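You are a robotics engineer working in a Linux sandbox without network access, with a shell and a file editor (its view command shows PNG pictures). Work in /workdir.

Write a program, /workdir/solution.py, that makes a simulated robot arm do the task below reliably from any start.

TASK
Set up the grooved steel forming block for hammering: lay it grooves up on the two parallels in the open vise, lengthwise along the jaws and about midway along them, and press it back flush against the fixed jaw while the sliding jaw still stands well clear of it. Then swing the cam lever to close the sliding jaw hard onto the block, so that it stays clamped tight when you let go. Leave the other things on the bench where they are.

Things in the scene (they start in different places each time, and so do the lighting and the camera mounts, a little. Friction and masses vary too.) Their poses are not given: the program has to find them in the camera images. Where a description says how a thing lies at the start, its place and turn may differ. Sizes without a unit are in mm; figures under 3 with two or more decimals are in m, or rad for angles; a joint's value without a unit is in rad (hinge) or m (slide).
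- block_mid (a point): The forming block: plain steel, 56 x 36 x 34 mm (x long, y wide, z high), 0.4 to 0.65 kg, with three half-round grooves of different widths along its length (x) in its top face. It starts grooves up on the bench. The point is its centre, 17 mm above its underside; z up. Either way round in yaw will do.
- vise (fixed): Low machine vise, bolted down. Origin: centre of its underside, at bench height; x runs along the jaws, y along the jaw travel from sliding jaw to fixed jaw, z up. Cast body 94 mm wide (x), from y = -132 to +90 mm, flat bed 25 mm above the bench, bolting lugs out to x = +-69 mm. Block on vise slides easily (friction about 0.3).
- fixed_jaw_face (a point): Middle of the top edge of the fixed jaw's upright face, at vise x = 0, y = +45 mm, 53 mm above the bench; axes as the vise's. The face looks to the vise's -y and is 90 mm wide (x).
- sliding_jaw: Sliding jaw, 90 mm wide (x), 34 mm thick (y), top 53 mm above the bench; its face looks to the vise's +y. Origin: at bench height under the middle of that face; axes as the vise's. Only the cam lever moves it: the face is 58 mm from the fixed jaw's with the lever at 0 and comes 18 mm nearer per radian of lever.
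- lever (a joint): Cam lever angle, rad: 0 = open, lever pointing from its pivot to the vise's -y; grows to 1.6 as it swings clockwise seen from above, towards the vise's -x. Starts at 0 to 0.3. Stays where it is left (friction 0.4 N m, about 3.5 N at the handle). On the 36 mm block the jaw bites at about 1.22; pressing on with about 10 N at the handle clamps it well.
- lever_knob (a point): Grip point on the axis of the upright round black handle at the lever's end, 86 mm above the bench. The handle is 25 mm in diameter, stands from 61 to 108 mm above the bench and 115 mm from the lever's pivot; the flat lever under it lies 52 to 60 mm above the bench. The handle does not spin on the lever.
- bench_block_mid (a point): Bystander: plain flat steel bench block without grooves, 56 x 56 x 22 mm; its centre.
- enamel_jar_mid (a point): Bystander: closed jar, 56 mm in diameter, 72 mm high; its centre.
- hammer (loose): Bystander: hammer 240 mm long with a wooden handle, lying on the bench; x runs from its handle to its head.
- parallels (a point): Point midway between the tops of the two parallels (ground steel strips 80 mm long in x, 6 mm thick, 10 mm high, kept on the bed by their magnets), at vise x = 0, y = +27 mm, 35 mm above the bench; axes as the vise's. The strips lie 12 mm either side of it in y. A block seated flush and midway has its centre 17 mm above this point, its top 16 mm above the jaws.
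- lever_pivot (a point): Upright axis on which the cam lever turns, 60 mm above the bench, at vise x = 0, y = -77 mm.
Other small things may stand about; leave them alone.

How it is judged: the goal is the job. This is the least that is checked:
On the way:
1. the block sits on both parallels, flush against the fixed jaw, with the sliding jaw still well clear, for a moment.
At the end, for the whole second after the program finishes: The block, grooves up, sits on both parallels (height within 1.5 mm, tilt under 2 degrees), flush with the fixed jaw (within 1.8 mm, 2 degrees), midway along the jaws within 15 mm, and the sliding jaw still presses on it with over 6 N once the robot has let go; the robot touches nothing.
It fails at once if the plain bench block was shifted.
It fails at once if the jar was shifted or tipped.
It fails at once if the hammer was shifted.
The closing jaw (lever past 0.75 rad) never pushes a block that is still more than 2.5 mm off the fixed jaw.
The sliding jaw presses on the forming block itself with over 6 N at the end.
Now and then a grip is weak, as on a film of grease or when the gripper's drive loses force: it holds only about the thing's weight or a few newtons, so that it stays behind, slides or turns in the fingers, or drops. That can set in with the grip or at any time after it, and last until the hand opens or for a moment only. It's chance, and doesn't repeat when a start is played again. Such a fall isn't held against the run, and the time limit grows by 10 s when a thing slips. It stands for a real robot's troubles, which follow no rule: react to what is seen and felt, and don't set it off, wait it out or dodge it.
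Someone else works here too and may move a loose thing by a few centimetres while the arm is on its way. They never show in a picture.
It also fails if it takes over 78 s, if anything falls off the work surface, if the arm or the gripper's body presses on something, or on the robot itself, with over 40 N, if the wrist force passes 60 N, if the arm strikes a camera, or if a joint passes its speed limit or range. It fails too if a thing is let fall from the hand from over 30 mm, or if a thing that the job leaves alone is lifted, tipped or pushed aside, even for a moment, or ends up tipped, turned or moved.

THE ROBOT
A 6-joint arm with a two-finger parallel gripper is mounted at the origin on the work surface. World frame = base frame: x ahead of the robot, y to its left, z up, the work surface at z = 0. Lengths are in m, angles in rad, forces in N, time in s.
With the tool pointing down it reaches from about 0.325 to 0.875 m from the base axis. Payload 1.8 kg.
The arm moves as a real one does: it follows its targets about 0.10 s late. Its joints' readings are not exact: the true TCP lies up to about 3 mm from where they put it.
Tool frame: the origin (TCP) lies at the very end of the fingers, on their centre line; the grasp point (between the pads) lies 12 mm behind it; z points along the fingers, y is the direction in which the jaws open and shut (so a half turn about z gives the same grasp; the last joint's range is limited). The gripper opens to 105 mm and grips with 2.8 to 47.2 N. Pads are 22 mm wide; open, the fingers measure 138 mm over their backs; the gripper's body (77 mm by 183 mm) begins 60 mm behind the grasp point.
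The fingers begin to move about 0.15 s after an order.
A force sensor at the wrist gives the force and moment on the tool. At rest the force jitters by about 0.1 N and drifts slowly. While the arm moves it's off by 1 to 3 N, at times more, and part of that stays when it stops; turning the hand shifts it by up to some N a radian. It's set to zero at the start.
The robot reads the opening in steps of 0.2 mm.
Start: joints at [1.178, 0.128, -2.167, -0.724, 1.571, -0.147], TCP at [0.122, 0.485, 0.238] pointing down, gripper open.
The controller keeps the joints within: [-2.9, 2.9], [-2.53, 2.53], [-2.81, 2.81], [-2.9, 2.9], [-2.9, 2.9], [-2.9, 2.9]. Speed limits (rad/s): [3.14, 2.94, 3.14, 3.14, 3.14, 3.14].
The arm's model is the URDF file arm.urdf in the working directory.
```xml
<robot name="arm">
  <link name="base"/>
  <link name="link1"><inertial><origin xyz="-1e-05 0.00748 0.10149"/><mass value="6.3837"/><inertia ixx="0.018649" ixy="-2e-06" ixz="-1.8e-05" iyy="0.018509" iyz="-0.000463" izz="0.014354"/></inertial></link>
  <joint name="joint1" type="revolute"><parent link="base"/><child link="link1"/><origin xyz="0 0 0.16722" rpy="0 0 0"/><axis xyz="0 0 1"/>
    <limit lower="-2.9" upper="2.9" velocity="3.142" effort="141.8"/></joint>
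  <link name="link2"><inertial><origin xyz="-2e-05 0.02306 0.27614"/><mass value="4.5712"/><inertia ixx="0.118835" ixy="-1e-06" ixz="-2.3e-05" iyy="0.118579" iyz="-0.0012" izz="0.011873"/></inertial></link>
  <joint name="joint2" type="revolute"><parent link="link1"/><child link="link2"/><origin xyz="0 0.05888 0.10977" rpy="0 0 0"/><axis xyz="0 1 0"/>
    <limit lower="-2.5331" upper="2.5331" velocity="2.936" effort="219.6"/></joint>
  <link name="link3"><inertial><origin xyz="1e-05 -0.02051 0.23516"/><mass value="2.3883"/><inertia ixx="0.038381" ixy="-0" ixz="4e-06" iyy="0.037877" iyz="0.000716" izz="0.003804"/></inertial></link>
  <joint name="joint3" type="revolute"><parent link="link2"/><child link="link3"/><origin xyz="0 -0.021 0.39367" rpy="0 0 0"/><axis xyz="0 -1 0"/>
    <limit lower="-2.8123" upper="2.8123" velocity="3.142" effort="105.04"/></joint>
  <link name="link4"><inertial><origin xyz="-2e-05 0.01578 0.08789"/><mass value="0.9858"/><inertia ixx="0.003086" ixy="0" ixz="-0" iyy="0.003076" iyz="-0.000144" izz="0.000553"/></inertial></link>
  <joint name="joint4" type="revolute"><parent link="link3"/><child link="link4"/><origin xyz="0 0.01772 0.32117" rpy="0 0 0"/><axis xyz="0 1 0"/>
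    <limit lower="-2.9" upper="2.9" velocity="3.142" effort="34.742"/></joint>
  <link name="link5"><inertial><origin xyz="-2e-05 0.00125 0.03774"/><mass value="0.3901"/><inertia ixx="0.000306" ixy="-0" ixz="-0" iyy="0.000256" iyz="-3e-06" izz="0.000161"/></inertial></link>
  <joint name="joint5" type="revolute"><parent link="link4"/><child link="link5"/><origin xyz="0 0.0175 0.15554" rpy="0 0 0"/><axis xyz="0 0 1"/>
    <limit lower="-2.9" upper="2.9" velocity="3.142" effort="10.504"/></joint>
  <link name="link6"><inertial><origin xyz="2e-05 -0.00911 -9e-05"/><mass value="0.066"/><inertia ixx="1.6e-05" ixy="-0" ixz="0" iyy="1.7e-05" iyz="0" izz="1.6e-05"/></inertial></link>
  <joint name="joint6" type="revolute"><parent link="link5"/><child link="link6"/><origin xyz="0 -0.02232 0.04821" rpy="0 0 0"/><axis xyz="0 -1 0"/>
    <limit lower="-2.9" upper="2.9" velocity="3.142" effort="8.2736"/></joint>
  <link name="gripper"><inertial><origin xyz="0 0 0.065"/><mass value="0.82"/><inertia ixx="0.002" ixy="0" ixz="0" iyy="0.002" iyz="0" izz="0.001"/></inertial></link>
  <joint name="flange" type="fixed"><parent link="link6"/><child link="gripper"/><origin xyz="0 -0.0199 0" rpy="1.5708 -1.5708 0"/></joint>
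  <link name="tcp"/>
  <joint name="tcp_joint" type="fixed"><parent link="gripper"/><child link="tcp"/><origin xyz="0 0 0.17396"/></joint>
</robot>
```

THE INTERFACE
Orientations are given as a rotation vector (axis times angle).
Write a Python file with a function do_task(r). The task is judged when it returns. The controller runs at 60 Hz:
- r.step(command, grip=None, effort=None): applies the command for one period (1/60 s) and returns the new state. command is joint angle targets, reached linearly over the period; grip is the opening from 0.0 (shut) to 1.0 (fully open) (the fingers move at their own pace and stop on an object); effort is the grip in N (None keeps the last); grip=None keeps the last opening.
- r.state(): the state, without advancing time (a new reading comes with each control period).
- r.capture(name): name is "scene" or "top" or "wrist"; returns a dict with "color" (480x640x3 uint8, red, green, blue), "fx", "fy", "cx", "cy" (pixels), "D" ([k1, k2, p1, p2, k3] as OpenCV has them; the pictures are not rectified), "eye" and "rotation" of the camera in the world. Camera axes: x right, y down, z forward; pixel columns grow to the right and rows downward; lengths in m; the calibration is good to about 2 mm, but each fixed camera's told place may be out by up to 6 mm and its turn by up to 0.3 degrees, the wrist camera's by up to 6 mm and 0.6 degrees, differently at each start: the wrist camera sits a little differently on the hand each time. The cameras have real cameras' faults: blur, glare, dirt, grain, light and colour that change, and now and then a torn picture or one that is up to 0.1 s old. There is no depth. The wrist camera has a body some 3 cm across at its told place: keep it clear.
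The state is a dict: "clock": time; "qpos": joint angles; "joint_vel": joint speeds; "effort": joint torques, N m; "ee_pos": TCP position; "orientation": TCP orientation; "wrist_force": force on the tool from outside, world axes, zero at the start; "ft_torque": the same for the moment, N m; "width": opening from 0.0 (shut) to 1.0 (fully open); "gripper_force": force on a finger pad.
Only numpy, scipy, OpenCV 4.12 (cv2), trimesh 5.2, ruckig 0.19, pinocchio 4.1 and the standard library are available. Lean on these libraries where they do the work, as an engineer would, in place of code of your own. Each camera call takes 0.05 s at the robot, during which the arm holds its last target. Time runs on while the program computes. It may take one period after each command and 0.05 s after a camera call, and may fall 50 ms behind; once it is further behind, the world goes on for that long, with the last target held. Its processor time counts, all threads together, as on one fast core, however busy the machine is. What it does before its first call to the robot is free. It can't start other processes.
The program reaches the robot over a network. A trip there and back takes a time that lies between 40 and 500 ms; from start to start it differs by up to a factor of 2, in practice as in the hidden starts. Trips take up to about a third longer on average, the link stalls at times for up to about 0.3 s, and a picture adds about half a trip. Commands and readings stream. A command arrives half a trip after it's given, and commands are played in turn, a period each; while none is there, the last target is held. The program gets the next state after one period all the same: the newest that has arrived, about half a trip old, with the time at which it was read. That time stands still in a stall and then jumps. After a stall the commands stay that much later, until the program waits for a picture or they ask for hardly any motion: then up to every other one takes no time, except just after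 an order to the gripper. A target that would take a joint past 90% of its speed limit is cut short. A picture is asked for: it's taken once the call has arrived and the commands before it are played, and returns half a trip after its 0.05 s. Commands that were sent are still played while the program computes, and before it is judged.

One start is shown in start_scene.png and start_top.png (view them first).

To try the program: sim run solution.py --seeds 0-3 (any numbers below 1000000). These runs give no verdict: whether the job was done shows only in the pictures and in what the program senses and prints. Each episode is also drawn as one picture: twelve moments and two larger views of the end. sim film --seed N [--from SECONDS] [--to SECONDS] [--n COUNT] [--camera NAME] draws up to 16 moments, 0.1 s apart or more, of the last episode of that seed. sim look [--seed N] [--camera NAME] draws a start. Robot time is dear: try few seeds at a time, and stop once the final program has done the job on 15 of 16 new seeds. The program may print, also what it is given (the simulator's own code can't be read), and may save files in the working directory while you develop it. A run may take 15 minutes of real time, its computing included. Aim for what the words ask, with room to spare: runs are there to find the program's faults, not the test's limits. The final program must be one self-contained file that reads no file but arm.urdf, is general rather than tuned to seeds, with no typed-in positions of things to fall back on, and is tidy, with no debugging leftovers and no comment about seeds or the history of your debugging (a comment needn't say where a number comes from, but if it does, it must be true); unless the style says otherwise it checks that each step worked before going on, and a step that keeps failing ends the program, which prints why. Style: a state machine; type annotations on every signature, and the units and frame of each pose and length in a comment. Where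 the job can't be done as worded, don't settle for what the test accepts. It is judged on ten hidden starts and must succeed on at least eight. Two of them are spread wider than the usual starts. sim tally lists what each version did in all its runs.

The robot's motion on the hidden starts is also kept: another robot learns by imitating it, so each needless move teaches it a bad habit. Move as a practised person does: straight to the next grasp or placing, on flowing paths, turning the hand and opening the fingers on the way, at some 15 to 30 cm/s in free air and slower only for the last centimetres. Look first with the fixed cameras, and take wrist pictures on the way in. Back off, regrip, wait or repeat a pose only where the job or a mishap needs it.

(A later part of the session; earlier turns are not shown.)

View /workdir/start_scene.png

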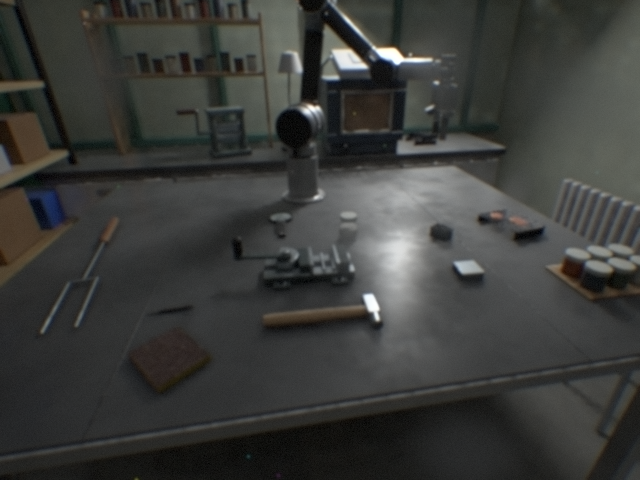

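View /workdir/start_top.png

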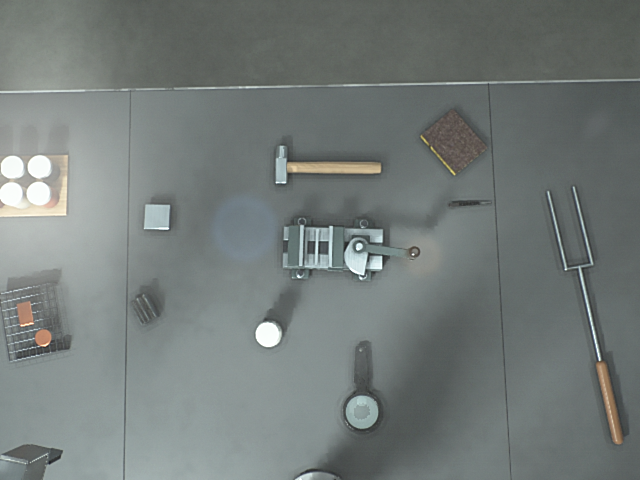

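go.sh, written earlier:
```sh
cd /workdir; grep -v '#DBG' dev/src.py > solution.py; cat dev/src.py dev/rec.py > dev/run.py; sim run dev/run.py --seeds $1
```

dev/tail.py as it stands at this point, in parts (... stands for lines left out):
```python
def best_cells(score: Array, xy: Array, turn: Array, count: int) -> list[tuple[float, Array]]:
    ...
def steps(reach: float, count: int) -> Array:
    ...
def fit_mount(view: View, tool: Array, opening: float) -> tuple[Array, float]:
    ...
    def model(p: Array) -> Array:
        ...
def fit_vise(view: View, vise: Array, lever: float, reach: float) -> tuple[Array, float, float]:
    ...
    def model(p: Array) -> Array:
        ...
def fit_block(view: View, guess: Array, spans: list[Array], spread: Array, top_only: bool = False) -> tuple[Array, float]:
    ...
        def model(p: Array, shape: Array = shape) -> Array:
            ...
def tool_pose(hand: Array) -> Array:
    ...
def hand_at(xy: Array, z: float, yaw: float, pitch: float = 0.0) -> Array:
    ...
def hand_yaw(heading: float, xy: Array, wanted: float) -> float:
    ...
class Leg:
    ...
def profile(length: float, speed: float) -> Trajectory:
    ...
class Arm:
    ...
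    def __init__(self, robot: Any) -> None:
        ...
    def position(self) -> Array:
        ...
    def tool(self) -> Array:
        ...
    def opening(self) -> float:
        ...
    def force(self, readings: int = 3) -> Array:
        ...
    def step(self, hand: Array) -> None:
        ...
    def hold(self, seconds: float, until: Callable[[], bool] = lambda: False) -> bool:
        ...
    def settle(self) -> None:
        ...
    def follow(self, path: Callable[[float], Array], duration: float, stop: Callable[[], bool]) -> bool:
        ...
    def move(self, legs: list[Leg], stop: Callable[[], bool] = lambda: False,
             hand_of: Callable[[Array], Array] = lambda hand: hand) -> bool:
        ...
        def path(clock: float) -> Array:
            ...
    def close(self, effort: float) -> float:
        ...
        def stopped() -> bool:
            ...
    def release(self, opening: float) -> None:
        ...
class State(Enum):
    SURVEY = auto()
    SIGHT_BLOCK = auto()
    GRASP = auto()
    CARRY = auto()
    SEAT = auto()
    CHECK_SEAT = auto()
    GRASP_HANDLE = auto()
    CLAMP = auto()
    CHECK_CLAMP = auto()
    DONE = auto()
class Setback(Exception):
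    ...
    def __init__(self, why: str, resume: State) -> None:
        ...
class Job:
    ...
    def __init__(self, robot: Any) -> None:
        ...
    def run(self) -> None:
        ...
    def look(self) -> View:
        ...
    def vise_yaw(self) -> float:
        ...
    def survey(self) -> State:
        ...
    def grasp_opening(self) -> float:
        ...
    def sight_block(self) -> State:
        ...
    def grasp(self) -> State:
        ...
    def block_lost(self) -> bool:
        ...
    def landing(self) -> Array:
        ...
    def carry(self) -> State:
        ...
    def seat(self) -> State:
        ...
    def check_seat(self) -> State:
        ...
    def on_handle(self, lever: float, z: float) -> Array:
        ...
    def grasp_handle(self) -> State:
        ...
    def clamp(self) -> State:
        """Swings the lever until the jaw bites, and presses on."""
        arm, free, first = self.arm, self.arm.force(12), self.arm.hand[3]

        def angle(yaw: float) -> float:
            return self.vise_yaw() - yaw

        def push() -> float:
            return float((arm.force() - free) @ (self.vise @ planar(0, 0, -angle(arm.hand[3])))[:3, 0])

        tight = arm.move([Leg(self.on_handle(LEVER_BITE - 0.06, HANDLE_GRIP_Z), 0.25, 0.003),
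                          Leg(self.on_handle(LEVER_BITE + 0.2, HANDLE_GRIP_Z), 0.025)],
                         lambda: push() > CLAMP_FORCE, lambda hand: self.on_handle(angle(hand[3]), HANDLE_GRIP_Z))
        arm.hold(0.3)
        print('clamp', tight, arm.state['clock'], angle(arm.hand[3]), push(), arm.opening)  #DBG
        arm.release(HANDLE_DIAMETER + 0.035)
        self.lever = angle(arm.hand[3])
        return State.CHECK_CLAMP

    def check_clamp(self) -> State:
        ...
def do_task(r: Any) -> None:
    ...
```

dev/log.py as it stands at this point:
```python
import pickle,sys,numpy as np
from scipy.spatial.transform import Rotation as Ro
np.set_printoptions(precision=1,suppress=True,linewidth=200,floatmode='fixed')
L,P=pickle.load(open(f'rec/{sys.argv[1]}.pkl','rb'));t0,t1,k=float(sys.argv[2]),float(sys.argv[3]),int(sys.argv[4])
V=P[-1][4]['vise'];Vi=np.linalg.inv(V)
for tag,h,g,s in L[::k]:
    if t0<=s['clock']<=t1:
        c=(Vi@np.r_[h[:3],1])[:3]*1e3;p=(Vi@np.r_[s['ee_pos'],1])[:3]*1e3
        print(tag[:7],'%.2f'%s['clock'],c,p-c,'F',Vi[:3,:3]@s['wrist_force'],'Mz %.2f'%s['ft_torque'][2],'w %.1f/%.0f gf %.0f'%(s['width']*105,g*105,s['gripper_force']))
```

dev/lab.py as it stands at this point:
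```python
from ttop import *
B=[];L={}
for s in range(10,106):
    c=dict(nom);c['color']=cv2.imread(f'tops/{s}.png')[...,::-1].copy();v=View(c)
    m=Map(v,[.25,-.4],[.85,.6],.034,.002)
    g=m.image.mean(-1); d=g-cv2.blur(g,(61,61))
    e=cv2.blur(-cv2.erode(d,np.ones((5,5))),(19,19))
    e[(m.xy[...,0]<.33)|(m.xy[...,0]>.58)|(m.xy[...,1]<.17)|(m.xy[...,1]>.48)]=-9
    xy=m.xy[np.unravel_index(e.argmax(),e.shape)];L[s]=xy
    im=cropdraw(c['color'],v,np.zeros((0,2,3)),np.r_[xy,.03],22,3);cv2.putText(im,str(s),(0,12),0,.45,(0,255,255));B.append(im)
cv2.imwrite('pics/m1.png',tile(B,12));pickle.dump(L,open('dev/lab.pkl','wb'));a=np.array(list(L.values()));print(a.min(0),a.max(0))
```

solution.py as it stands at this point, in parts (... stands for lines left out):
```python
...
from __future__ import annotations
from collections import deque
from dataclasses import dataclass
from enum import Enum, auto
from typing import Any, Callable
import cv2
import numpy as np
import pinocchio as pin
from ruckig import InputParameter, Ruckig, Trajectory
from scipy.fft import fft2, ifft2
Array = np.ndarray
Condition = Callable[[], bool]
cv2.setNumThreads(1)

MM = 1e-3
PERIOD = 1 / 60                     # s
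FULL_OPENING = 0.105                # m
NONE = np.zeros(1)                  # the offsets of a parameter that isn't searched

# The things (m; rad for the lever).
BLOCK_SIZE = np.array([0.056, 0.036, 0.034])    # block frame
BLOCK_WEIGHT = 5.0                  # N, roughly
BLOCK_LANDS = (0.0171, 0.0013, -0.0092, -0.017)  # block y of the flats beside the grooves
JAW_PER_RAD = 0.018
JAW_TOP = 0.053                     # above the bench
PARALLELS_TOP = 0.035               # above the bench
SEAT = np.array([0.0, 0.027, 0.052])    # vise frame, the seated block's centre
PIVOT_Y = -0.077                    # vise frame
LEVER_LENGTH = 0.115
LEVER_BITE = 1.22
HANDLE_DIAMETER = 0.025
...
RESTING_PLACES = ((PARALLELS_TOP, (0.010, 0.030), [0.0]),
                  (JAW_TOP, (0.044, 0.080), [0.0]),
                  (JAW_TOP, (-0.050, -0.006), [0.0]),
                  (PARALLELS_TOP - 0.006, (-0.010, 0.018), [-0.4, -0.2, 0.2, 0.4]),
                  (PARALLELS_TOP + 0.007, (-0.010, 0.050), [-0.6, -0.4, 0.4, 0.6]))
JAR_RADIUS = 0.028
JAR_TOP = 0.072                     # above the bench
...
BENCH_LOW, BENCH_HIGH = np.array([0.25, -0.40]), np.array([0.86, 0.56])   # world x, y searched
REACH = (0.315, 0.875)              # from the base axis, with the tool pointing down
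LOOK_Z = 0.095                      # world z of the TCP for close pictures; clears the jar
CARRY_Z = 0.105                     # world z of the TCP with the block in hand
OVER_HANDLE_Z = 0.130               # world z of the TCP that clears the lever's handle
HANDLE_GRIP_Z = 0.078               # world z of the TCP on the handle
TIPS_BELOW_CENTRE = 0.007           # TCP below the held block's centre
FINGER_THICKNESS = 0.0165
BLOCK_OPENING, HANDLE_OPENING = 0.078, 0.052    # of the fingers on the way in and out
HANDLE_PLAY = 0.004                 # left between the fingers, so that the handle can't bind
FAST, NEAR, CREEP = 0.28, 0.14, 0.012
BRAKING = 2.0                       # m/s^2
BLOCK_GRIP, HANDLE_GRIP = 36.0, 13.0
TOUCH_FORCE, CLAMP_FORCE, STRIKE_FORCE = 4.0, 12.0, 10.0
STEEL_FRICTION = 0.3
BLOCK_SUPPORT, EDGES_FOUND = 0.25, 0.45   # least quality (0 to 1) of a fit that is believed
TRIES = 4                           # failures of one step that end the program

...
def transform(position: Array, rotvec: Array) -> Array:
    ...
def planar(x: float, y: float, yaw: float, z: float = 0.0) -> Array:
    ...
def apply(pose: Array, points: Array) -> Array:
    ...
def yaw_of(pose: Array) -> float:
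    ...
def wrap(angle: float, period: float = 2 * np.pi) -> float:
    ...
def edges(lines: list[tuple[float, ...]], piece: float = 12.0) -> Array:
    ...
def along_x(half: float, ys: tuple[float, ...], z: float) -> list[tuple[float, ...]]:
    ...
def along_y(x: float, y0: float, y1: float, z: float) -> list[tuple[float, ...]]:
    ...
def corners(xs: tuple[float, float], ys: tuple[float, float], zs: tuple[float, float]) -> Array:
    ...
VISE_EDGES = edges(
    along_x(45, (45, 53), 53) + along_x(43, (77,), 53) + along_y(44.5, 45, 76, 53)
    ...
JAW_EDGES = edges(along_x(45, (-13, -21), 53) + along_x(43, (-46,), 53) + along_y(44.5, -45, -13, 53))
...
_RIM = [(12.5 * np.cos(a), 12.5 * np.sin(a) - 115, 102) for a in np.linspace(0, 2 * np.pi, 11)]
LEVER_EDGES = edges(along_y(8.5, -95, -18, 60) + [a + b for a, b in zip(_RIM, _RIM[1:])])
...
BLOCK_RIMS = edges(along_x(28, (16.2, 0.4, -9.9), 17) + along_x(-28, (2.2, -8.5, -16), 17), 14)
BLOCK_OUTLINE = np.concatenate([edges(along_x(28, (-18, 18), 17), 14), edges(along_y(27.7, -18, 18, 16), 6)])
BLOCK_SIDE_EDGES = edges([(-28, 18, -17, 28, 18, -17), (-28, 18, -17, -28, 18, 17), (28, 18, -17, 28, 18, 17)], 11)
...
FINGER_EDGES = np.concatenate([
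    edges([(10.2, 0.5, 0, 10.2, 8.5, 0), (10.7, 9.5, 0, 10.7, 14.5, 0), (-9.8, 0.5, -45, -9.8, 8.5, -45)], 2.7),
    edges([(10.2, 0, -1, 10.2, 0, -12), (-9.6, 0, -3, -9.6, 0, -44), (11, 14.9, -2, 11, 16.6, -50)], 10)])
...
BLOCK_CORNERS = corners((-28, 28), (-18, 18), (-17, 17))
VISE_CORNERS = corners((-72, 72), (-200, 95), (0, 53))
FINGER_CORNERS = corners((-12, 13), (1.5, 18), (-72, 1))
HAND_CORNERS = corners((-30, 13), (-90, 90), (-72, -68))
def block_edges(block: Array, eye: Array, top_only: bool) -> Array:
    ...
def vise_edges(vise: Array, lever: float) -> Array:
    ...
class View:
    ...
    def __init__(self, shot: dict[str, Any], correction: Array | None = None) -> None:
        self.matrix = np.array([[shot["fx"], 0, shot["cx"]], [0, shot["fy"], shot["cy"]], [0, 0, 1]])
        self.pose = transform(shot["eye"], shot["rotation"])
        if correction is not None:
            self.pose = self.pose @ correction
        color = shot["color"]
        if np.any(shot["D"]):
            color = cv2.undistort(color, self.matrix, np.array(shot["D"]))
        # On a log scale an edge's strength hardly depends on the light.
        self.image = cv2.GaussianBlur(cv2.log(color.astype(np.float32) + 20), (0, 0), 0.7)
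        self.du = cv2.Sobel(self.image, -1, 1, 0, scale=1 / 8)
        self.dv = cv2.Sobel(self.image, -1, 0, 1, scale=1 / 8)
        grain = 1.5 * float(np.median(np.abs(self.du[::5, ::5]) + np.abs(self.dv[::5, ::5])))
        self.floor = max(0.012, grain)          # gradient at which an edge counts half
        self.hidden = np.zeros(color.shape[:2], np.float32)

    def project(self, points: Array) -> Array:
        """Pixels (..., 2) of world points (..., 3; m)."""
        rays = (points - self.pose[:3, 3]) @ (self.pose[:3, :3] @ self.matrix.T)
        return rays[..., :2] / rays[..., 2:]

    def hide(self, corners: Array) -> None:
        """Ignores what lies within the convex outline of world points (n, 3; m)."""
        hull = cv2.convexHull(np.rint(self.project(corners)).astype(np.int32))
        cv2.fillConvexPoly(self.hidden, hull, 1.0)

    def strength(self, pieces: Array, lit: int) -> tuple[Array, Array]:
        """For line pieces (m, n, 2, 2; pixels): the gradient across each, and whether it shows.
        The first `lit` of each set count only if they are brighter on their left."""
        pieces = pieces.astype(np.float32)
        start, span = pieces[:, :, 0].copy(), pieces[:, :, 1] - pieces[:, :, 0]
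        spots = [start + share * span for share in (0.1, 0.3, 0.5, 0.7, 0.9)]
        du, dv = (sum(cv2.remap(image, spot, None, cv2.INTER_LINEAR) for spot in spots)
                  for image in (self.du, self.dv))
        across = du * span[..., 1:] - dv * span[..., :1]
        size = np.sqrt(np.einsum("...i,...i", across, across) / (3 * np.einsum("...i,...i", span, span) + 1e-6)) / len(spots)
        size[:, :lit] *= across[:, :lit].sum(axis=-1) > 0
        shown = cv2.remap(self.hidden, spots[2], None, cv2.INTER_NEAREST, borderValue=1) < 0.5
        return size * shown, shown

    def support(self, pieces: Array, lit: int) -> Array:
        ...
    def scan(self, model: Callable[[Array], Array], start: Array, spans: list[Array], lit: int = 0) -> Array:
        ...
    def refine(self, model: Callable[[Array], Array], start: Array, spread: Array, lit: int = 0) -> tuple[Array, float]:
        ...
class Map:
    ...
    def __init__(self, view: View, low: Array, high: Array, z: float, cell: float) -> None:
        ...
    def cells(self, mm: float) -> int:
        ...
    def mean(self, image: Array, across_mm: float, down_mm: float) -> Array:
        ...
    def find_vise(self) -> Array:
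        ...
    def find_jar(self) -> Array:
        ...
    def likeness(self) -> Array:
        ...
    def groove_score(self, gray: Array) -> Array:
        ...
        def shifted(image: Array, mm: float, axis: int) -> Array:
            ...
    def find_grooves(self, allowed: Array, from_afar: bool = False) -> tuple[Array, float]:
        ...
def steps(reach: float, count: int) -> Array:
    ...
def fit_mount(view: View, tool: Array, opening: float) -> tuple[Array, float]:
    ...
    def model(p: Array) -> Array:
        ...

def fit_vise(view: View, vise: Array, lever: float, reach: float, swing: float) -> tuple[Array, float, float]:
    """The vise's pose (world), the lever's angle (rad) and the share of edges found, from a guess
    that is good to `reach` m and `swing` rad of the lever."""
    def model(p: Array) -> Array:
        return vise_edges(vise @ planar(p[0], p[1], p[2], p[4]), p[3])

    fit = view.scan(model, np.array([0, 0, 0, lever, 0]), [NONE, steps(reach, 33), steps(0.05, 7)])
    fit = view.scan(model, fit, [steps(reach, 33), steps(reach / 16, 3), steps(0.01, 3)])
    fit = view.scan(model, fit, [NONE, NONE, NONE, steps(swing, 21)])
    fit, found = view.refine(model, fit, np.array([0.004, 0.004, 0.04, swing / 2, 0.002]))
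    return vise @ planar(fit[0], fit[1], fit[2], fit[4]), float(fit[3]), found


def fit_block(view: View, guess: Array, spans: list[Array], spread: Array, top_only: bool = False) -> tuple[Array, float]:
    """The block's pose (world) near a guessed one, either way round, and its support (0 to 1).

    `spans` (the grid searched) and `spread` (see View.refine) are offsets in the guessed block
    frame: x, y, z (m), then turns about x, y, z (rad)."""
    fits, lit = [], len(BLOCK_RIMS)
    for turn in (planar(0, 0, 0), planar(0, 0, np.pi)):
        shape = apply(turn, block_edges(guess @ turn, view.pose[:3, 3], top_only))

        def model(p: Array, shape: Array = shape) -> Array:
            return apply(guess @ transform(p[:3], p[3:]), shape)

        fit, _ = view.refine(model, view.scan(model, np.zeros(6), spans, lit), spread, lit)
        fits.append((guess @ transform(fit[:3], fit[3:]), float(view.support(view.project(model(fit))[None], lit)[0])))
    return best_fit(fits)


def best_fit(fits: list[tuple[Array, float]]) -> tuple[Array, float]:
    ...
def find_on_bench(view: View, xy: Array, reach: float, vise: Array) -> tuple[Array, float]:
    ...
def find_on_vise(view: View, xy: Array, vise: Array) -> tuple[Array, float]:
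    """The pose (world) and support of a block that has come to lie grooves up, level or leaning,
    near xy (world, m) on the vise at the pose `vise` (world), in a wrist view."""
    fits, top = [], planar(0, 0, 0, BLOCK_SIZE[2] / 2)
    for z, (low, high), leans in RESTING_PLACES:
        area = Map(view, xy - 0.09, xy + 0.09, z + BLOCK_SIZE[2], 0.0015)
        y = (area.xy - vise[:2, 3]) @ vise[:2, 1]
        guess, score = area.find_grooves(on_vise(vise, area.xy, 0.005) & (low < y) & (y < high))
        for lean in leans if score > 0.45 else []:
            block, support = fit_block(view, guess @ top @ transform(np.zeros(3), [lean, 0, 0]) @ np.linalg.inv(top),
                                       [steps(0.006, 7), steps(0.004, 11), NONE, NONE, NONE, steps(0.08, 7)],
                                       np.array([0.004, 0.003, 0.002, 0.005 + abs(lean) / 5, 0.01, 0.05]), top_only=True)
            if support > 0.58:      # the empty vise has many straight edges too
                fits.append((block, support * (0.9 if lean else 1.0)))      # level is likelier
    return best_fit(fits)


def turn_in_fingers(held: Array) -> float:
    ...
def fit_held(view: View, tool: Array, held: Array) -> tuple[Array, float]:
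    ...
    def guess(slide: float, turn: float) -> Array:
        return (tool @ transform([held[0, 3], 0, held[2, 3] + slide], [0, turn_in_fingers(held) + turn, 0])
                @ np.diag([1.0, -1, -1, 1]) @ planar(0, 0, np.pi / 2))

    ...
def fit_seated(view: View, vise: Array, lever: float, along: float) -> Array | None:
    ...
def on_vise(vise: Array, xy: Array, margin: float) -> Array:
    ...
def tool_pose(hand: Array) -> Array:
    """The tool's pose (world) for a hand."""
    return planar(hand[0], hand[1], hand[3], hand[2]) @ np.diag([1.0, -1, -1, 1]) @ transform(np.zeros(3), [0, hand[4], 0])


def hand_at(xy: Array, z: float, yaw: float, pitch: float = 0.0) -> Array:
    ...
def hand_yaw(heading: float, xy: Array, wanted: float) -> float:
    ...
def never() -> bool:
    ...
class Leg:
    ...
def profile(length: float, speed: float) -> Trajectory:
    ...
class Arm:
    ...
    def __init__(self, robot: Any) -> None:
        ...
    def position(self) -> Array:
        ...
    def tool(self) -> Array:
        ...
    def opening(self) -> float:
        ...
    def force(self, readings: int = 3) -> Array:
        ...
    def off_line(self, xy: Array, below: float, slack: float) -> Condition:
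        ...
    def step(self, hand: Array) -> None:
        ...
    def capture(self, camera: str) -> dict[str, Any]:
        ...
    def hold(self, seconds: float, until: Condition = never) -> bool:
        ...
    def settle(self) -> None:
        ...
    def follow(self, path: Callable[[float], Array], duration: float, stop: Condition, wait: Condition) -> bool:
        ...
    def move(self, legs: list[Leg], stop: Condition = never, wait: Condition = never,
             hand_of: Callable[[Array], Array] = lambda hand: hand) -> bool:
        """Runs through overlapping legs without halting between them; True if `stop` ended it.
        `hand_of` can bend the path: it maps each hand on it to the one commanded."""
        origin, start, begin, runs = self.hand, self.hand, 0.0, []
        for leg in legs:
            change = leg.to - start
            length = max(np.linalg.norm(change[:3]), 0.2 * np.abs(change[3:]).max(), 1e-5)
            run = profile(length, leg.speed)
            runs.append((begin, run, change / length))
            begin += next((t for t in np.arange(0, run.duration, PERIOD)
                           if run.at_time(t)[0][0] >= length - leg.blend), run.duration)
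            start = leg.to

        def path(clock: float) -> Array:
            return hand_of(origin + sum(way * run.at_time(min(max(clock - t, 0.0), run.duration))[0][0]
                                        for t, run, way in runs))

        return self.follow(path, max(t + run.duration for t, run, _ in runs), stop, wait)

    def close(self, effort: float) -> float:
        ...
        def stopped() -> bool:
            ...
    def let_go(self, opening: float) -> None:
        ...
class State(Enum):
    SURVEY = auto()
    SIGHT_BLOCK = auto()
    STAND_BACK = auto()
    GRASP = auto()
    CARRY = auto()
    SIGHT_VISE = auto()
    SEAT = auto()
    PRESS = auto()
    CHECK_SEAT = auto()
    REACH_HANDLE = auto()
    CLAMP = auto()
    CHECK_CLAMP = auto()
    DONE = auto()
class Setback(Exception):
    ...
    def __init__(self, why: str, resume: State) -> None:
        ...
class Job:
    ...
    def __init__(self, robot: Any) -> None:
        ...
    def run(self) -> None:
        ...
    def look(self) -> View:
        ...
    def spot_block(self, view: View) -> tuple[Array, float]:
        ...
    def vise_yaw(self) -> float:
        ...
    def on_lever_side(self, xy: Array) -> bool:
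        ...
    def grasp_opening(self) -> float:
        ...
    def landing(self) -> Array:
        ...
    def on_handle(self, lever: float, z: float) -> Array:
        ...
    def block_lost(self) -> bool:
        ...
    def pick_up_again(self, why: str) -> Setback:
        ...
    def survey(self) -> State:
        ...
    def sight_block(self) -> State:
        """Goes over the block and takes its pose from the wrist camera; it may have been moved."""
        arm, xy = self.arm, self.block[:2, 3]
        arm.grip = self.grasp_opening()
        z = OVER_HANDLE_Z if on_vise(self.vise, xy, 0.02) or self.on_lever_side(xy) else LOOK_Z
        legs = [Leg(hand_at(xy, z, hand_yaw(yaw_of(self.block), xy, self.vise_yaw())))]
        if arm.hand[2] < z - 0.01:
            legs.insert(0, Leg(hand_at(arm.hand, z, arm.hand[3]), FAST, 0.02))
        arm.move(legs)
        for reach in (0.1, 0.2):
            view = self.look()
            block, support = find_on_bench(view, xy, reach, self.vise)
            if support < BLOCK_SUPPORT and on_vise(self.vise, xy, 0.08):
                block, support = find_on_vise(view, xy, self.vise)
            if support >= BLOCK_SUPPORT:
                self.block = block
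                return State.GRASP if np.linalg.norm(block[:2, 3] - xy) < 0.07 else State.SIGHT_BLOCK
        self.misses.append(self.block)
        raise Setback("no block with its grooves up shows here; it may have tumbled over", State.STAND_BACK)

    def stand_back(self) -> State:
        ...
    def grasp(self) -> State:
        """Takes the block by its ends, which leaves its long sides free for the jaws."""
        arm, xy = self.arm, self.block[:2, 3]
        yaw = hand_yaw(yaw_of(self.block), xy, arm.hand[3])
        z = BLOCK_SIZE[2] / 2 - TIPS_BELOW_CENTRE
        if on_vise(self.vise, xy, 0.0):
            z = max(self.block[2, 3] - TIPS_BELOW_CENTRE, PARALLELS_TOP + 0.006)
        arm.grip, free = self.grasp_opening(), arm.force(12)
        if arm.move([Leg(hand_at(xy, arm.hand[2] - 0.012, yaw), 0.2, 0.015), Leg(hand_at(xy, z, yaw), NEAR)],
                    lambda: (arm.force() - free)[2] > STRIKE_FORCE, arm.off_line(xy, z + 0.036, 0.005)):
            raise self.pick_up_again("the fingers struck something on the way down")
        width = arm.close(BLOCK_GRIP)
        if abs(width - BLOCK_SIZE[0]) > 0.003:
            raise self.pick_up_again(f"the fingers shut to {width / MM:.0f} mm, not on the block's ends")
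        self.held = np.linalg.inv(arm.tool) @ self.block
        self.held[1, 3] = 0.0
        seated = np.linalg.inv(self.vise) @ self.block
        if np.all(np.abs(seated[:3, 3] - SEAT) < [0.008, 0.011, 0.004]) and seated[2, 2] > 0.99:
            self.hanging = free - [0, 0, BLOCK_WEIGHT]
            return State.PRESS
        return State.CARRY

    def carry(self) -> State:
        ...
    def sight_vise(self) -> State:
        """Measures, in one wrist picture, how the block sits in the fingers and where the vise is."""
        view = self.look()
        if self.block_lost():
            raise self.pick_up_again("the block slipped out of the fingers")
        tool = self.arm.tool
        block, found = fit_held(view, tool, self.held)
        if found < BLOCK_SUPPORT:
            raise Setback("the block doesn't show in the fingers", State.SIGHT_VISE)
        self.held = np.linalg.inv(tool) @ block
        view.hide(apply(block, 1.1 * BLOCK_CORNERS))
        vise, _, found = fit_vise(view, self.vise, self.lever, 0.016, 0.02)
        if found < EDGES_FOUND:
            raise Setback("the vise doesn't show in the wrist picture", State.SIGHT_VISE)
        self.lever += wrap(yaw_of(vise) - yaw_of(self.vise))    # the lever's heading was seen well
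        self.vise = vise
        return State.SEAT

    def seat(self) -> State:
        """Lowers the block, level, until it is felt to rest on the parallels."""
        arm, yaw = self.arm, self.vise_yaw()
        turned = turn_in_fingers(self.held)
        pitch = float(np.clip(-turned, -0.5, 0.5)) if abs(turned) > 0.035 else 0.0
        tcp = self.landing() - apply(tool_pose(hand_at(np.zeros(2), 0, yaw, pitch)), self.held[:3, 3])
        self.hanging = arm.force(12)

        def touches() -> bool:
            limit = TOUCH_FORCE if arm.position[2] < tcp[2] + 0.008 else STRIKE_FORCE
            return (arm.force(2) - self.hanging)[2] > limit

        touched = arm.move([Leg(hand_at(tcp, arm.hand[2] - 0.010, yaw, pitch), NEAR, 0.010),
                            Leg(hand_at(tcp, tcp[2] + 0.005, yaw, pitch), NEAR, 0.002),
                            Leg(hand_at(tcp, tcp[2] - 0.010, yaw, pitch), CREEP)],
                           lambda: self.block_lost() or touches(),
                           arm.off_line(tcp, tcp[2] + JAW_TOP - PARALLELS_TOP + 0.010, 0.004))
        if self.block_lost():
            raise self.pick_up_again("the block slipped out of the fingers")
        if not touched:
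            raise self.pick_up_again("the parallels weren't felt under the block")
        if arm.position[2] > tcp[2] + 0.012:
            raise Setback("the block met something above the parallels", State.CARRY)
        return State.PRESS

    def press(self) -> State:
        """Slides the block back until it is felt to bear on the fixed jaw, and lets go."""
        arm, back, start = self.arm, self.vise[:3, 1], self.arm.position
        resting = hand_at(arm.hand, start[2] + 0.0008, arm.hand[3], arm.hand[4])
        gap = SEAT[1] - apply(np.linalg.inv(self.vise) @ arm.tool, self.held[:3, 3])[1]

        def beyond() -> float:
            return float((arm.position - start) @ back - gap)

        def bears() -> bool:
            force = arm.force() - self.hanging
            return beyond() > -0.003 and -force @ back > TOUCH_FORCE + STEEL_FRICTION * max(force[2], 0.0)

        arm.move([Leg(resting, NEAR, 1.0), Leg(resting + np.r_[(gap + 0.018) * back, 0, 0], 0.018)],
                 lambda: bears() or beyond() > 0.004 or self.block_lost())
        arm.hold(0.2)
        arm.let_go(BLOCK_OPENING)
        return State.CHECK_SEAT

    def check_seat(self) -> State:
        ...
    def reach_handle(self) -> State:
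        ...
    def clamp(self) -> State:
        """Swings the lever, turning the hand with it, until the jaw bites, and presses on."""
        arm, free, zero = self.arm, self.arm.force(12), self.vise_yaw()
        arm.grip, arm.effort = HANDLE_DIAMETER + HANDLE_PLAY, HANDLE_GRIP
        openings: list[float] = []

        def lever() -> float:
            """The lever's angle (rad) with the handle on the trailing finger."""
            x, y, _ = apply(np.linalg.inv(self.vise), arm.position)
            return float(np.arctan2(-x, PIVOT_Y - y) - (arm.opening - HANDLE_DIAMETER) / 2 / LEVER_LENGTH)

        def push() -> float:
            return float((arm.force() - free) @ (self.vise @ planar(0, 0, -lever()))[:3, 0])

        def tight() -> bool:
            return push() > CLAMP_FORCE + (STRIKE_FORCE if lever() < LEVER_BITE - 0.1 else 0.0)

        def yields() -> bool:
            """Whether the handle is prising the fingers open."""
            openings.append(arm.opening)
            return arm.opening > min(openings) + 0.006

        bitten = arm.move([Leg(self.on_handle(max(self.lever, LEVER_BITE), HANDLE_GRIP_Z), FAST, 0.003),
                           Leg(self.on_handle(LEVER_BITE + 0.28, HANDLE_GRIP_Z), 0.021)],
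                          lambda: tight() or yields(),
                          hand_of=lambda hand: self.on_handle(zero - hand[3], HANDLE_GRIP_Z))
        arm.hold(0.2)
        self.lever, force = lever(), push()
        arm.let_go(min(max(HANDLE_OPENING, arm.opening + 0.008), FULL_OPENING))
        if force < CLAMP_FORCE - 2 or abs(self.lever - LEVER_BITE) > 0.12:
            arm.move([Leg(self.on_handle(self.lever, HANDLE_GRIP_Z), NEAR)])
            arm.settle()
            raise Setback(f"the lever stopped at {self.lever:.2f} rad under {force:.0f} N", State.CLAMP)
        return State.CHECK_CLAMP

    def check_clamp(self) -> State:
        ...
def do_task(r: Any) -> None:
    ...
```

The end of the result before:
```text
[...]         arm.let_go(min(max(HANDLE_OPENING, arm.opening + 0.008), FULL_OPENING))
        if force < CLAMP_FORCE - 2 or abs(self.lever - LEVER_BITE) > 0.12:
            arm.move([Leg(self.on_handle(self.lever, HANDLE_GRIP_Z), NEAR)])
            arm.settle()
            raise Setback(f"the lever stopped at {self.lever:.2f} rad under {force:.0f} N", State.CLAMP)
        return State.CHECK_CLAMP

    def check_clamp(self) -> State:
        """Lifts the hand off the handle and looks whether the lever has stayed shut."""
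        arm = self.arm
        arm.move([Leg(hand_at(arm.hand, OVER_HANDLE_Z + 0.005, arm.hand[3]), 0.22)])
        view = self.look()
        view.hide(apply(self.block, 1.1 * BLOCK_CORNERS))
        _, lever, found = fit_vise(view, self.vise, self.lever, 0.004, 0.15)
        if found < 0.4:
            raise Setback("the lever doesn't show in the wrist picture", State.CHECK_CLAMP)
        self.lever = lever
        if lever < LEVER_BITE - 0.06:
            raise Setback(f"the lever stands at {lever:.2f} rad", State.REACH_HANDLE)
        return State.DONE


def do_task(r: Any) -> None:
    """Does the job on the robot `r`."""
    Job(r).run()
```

```bash
cd /workdir; python3 - <<'E'
s=open('dev/src.py').read()
def rep(a,b,n=1):
    global s
    assert s.count(a)==n,(s.count(a),a); s=s.replace(a,b)
rep('''        size = np.sqrt(np.einsum("...i,...i", across, across) / (3 * np.einsum("...i,...i", span, span) + 1e-6)) / len(spots)
''','''        length = np.hypot(span[..., 0], span[..., 1]) + 1e-3
        size = np.sqrt(np.einsum("...i,...i", across, across) / 3) / (length * len(spots))
''')
rep("def fit_block(view: View, guess: Array, spans: list[Array], spread: Array, top_only","def fit_block(view: View, guess: Array, spans: list[Array], spread: Array,\n              top_only")
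rep('''            block, support = fit_block(view, guess @ top @ transform(np.zeros(3), [lean, 0, 0]) @ np.linalg.inv(top),
                                       [steps(0.006, 7), steps(0.004, 11), NONE, NONE, NONE, steps(0.08, 7)],
                                       np.array([0.004, 0.003, 0.002, 0.005 + abs(lean) / 5, 0.01, 0.05]), top_only=True)
''','''            leaning = guess @ top @ transform(np.zeros(3), [lean, 0, 0]) @ np.linalg.inv(top)
            spans = [steps(0.006, 7), steps(0.004, 11), NONE, NONE, NONE, steps(0.08, 7)]
            spread = np.array([0.004, 0.003, 0.002, 0.005 + abs(lean) / 5, 0.01, 0.05])
            block, support = fit_block(view, leaning, spans, spread, top_only=True)
''')
rep("    return planar(hand[0], hand[1], hand[3], hand[2]) @ np.diag([1.0, -1, -1, 1]) @ transform(np.zeros(3), [0, hand[4], 0])","    x, y, z, yaw, pitch = hand\n    return planar(x, y, yaw, z) @ UPSIDE_DOWN @ transform(np.zeros(3), [0, pitch, 0])")
rep("@ np.diag([1.0, -1, -1, 1]) @ planar","@ UPSIDE_DOWN @ planar")
rep("NONE = np.zeros(1) ","UPSIDE_DOWN = np.diag([1.0, -1, -1, 1])     # pose: half a turn about x\nNONE = np.zeros(1) ")
rep("def hide(self, corners: Array)","def hide(self, points: Array)");rep("self.project(corners)","self.project(points)")
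rep("# gradient at which an edge counts half","# gradient (per pixel) that counts as an edge")
rep("steps(reach, 33)","steps(reach, 41)",2);rep("reach / 16","reach / 20");rep("self.lever, 0.016, 0.02)","self.lever, 0.020, 0.02)")
rep('''                return State.GRASP if np.linalg.norm(block[:2, 3] - xy) < 0.07 else State.SIGHT_BLOCK
''','''                if np.linalg.norm(block[:2, 3] - xy) > 0.07:
                    raise Setback("the block lies too far aside to be measured well", State.SIGHT_BLOCK)
                return State.GRASP
''')
rep('''        bitten = arm.move([Leg(self.on_handle(max(self.lever, LEVER_BITE), HANDLE_GRIP_Z), FAST, 0.003),
                           Leg(self.on_handle(LEVER_BITE + 0.28, HANDLE_GRIP_Z), 0.021)],
                          lambda: tight() or yields(),
                          hand_of=''','''        arm.move([Leg(self.on_handle(max(self.lever, LEVER_BITE), HANDLE_GRIP_Z), FAST, 0.003),
                  Leg(self.on_handle(LEVER_BITE + 0.28, HANDLE_GRIP_Z), 0.021)],
                 lambda: tight() or yields(),
                 hand_of=''')
rep("print('clamp', bitten, ","print('clamp', ")
rep('''        def beyond() -> float:
''','''        def beyond() -> float:
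            """How far (m, vise y) the hand is past the place at which the block should be flush."""
''')
rep('''        def bears() -> bool:
''','''        def bears() -> bool:
            """Whether more than the parallels' friction holds the block back."""
''')
rep('''        def push() -> float:
''','''        def push() -> float:
            """The force (N) on the handle along its way."""
''')
rep('''            length = max(np.linalg.norm(change[:3]), 0.2 * np.abs(change[3:]).max(), 1e-5)
''','''            length = max(np.linalg.norm(change[:3]), TURN_LENGTH * np.abs(change[3:]).max(), 1e-5)
''')
rep("BRAKING = 2.0 ","TURN_LENGTH = 0.2                   # m of path that take as long as a radian's turn of the hand\nBRAKING = 2.0 ")
rep("        z = BLOCK_SIZE[2] / 2 - TIPS_BELOW_CENTRE\n","        z = BLOCK_SIZE[2] / 2 - TIPS_BELOW_CENTRE      # world, m\n")
rep("        self.held[1, 3] = 0.0\n        seated = np.linalg.inv(self.vise) @ self.block\n","        self.held[1, 3] = 0.0       # the fingers have centred it\n        seated = np.linalg.inv(self.vise) @ self.block      # pose (vise frame)\n")
rep("        tcp = self.landing() - apply(","        # Where the TCP is (world, m) when the block touches down.\n        tcp = self.landing() - apply(")
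rep("        gap = SEAT[1] - apply(np.linalg.inv(self.vise) @ arm.tool, self.held[:3, 3])[1]\n","        gap = SEAT[1] - apply(np.linalg.inv(self.vise) @ arm.tool, self.held[:3, 3])[1]     # vise y, m\n")
open('dev/src.py','w').write(s)
E
grep -v '#DBG' dev/src.py > solution.py; awk 'length>120{print FNR": "length}' solution.py; grep -n "print(" solution.py; python3 dev/replay.py 0 1 4 11 13 17 | cut -c1-200; bash dev/go.sh 300-301 | grep -v drawn
cat > dev/plot.py <<'E'
import pickle,sys,numpy as np,cv2
L,P=pickle.load(open(f'rec/{sys.argv[1]}.pkl','rb'));im=np.full((600,1500,3),255,'u1')
t=np.array([l[3]['clock'] for l in L]);p=np.array([l[3]['ee_pos'] for l in L]);v=np.linalg.norm(p[4:]-p[:-4],axis=1)/np.maximum(t[4:]-t[:-4],.03)
def line(x,y,c):cv2.polylines(im,[np.int32(np.c_[x*80,590-y])],False,c,2)
for g in (.1,.2,.3):line(np.array([0,19]),np.array([g,g])*1700,(220,220,220))
line(t[2:-2],v*1700,(200,0,0));line(t,p[:,2]*1700,(0,150,0));line(t,np.array([np.linalg.norm(l[3]['wrist_force']) for l in L])*5,(0,0,220))
for i in range(len(L)):
    if i==0 or L[i][0]!=L[i-1][0]:cv2.putText(im,L[i][0],(int(t[i]*80),20+15*(i%4)),0,.5,0)
cv2.imwrite('pics/m1.png',im)
E
python3 dev/plot.py 44
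```

View /workdir/pics/m1.png

```text
730:                print(f"{self.arm.state['clock']:.1f} s, {state.name}: {setback}")
732:                    print(f"Giving up: {state.name} failed {TRIES} times.")
735:        print("The block is seated and clamped.")
1 M 0.94 0.7 | bench 0.89 0.3 | H 0.81 0.8 0.01 V 0.0 0.75 | bench 0.24 0.76 0.57 -inf 0.68 0.86[ 0. -1. -1.]0.00 S 0.72 0.82 gap 0.16 | E 0.69 1.24 | 
4 M 0.86 0.1 | bench 0.94 0.1 | H 0.77 1.8 0.00 V 0.1 0.87 | bench 0.27 0.55 0.58 0.26 0.61 0.76[ 1. -0. -0.]0.00 S 0.62 0.74 gap 0.18 | E 0.68 1.23 | 
11 M 0.86 0.1 | bench 0.74 322.5 | H 0.62 1.1 0.01 V 0.2 0.74 | bench 0.17 0.7 0.55 0.21 0.45 0.68[ 1. -1. -1.]0.00 S 0.59 0.81 gap -0.27 | E 0.70 1.23 | 
13 M 0.81 0.1 | bench 0.95 218.7 | H 0.68 0.1 0.00 V 0.7 0.79 | bench 0.25 0.98 0.89 -inf 0.66 0.97[ 1. -1. -1.]0.00 S 0.73 0.79 gap -0.08 | E 0.76 1.24 | 
17 M 0.89 0.1 | bench 0.84 241.4 | H 0.75 1.6 0.01 V 0.3 0.69 | bench 0.21 0.86 0.72 -inf 0.52 0.84[-0. -0. -2.]0.00 S 0.74 0.79 gap -0.25 | E 0.78 1.22 | 
seed 300: ran (16.54 s, 0.38 s of it while the program computed)
  peaks (forces smoothed over 0.04 s; joint_speed as a share of its limit): {'wrist_N': 19.98, 'joint_speed': 0.51}; upsets: ['block was moved 15 mm at 1.8 s']
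  printed:
    mount [-3.143 -2.689  0.955] 0.9166666666666666
    top [0.68  0.067] -0.149 0.242 0.96
    top block [0.458 0.272] 0.86 [0.391 0.092]
    bench 0.85 support 0.74 moved [-11.779  -3.739  -0.394] 0.073 [-0. -0.  1.]
    held 0.81 [ 1.127 -0.15  -7.987] [ 0.    -0.002 -1.   ]
    vise 0.74 [1.402 3.025 0.392] -0.011
    down True 7.825 [ 1.168 -1.126 -0.614] 0.0
    back True 8.7083 6.4 -0.3 [ -4.944 -16.949  10.257] 0.05569903189066058
    fit_seated 0.77 0.84 [ 0.831 -0.39  -0.729]
    seated 0.8 0.04 -0.005
    clamp 13.7917 1.215 16.8 29.3 [  6.259 -15.923  -8.683]
    end 0.65 1.229
    The block is seated and clamped.
    rec 44 survey 0.0 | sight_block 0.3 | grasp 2.8 | carry 4.2 | sight_vise 6.3 | seat 6.5 | press 7.8 | check_seat 9.1 | reach_handle 9.9 | clamp 11.6 | check_clamp 14.2
seed 301: ran (17.21 s, 0.57 s of it while the program computed)
  peaks (forces smoothed over 0.04 s; joint_speed as a share of its limit): {'wrist_N': 26.72, 'joint_speed': 0.46}; upsets: ['block was moved 23 mm at 2.6 s']
  printed:
    mount [ 0.807 -2.056 -1.413] 0.9166666666666666
    top [ 0.598 -0.026] 0.215 0.12 0.89
    top block [0.452 0.166] 0.45 [0.448 0.044]
    top block [0.454 0.166] 0.59
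    bench 0.95 support 0.74 moved [20.646 26.525 -1.074] 0.047 [-0.     0.001  1.   ]
    held 0.79 [ 0.664  0.043 -8.355] [ 0.004  0.    -1.   ]
    vise 0.76 [-0.331 10.849  0.558] -0.021
    down True 8.95 [ 0.357 -0.037 -1.25 ] 0.0
    back True 9.7583 5.6 -0.6 [  3.357 -16.733   8.829] 0.05569903189066058
    fit_seated 0.76 0.83 [ 1.677 -1.402 -1.014]
    seated 1.7 0.91 0.0
    clamp 14.5083 1.206 21.2 29.3 [ 12.314 -17.269 -17.024]
    end 0.75 1.227
    The block is seated and clamped.
    rec 45 survey 0.0 | sight_block 1.1 | grasp 3.7 | carry 5.3 | sight_vise 7.1 | seat 7.4 | press 8.9 | check_seat 10.1 | reach_handle 11.0 | clamp 12.7 | check_clamp 14.8
2 run
```

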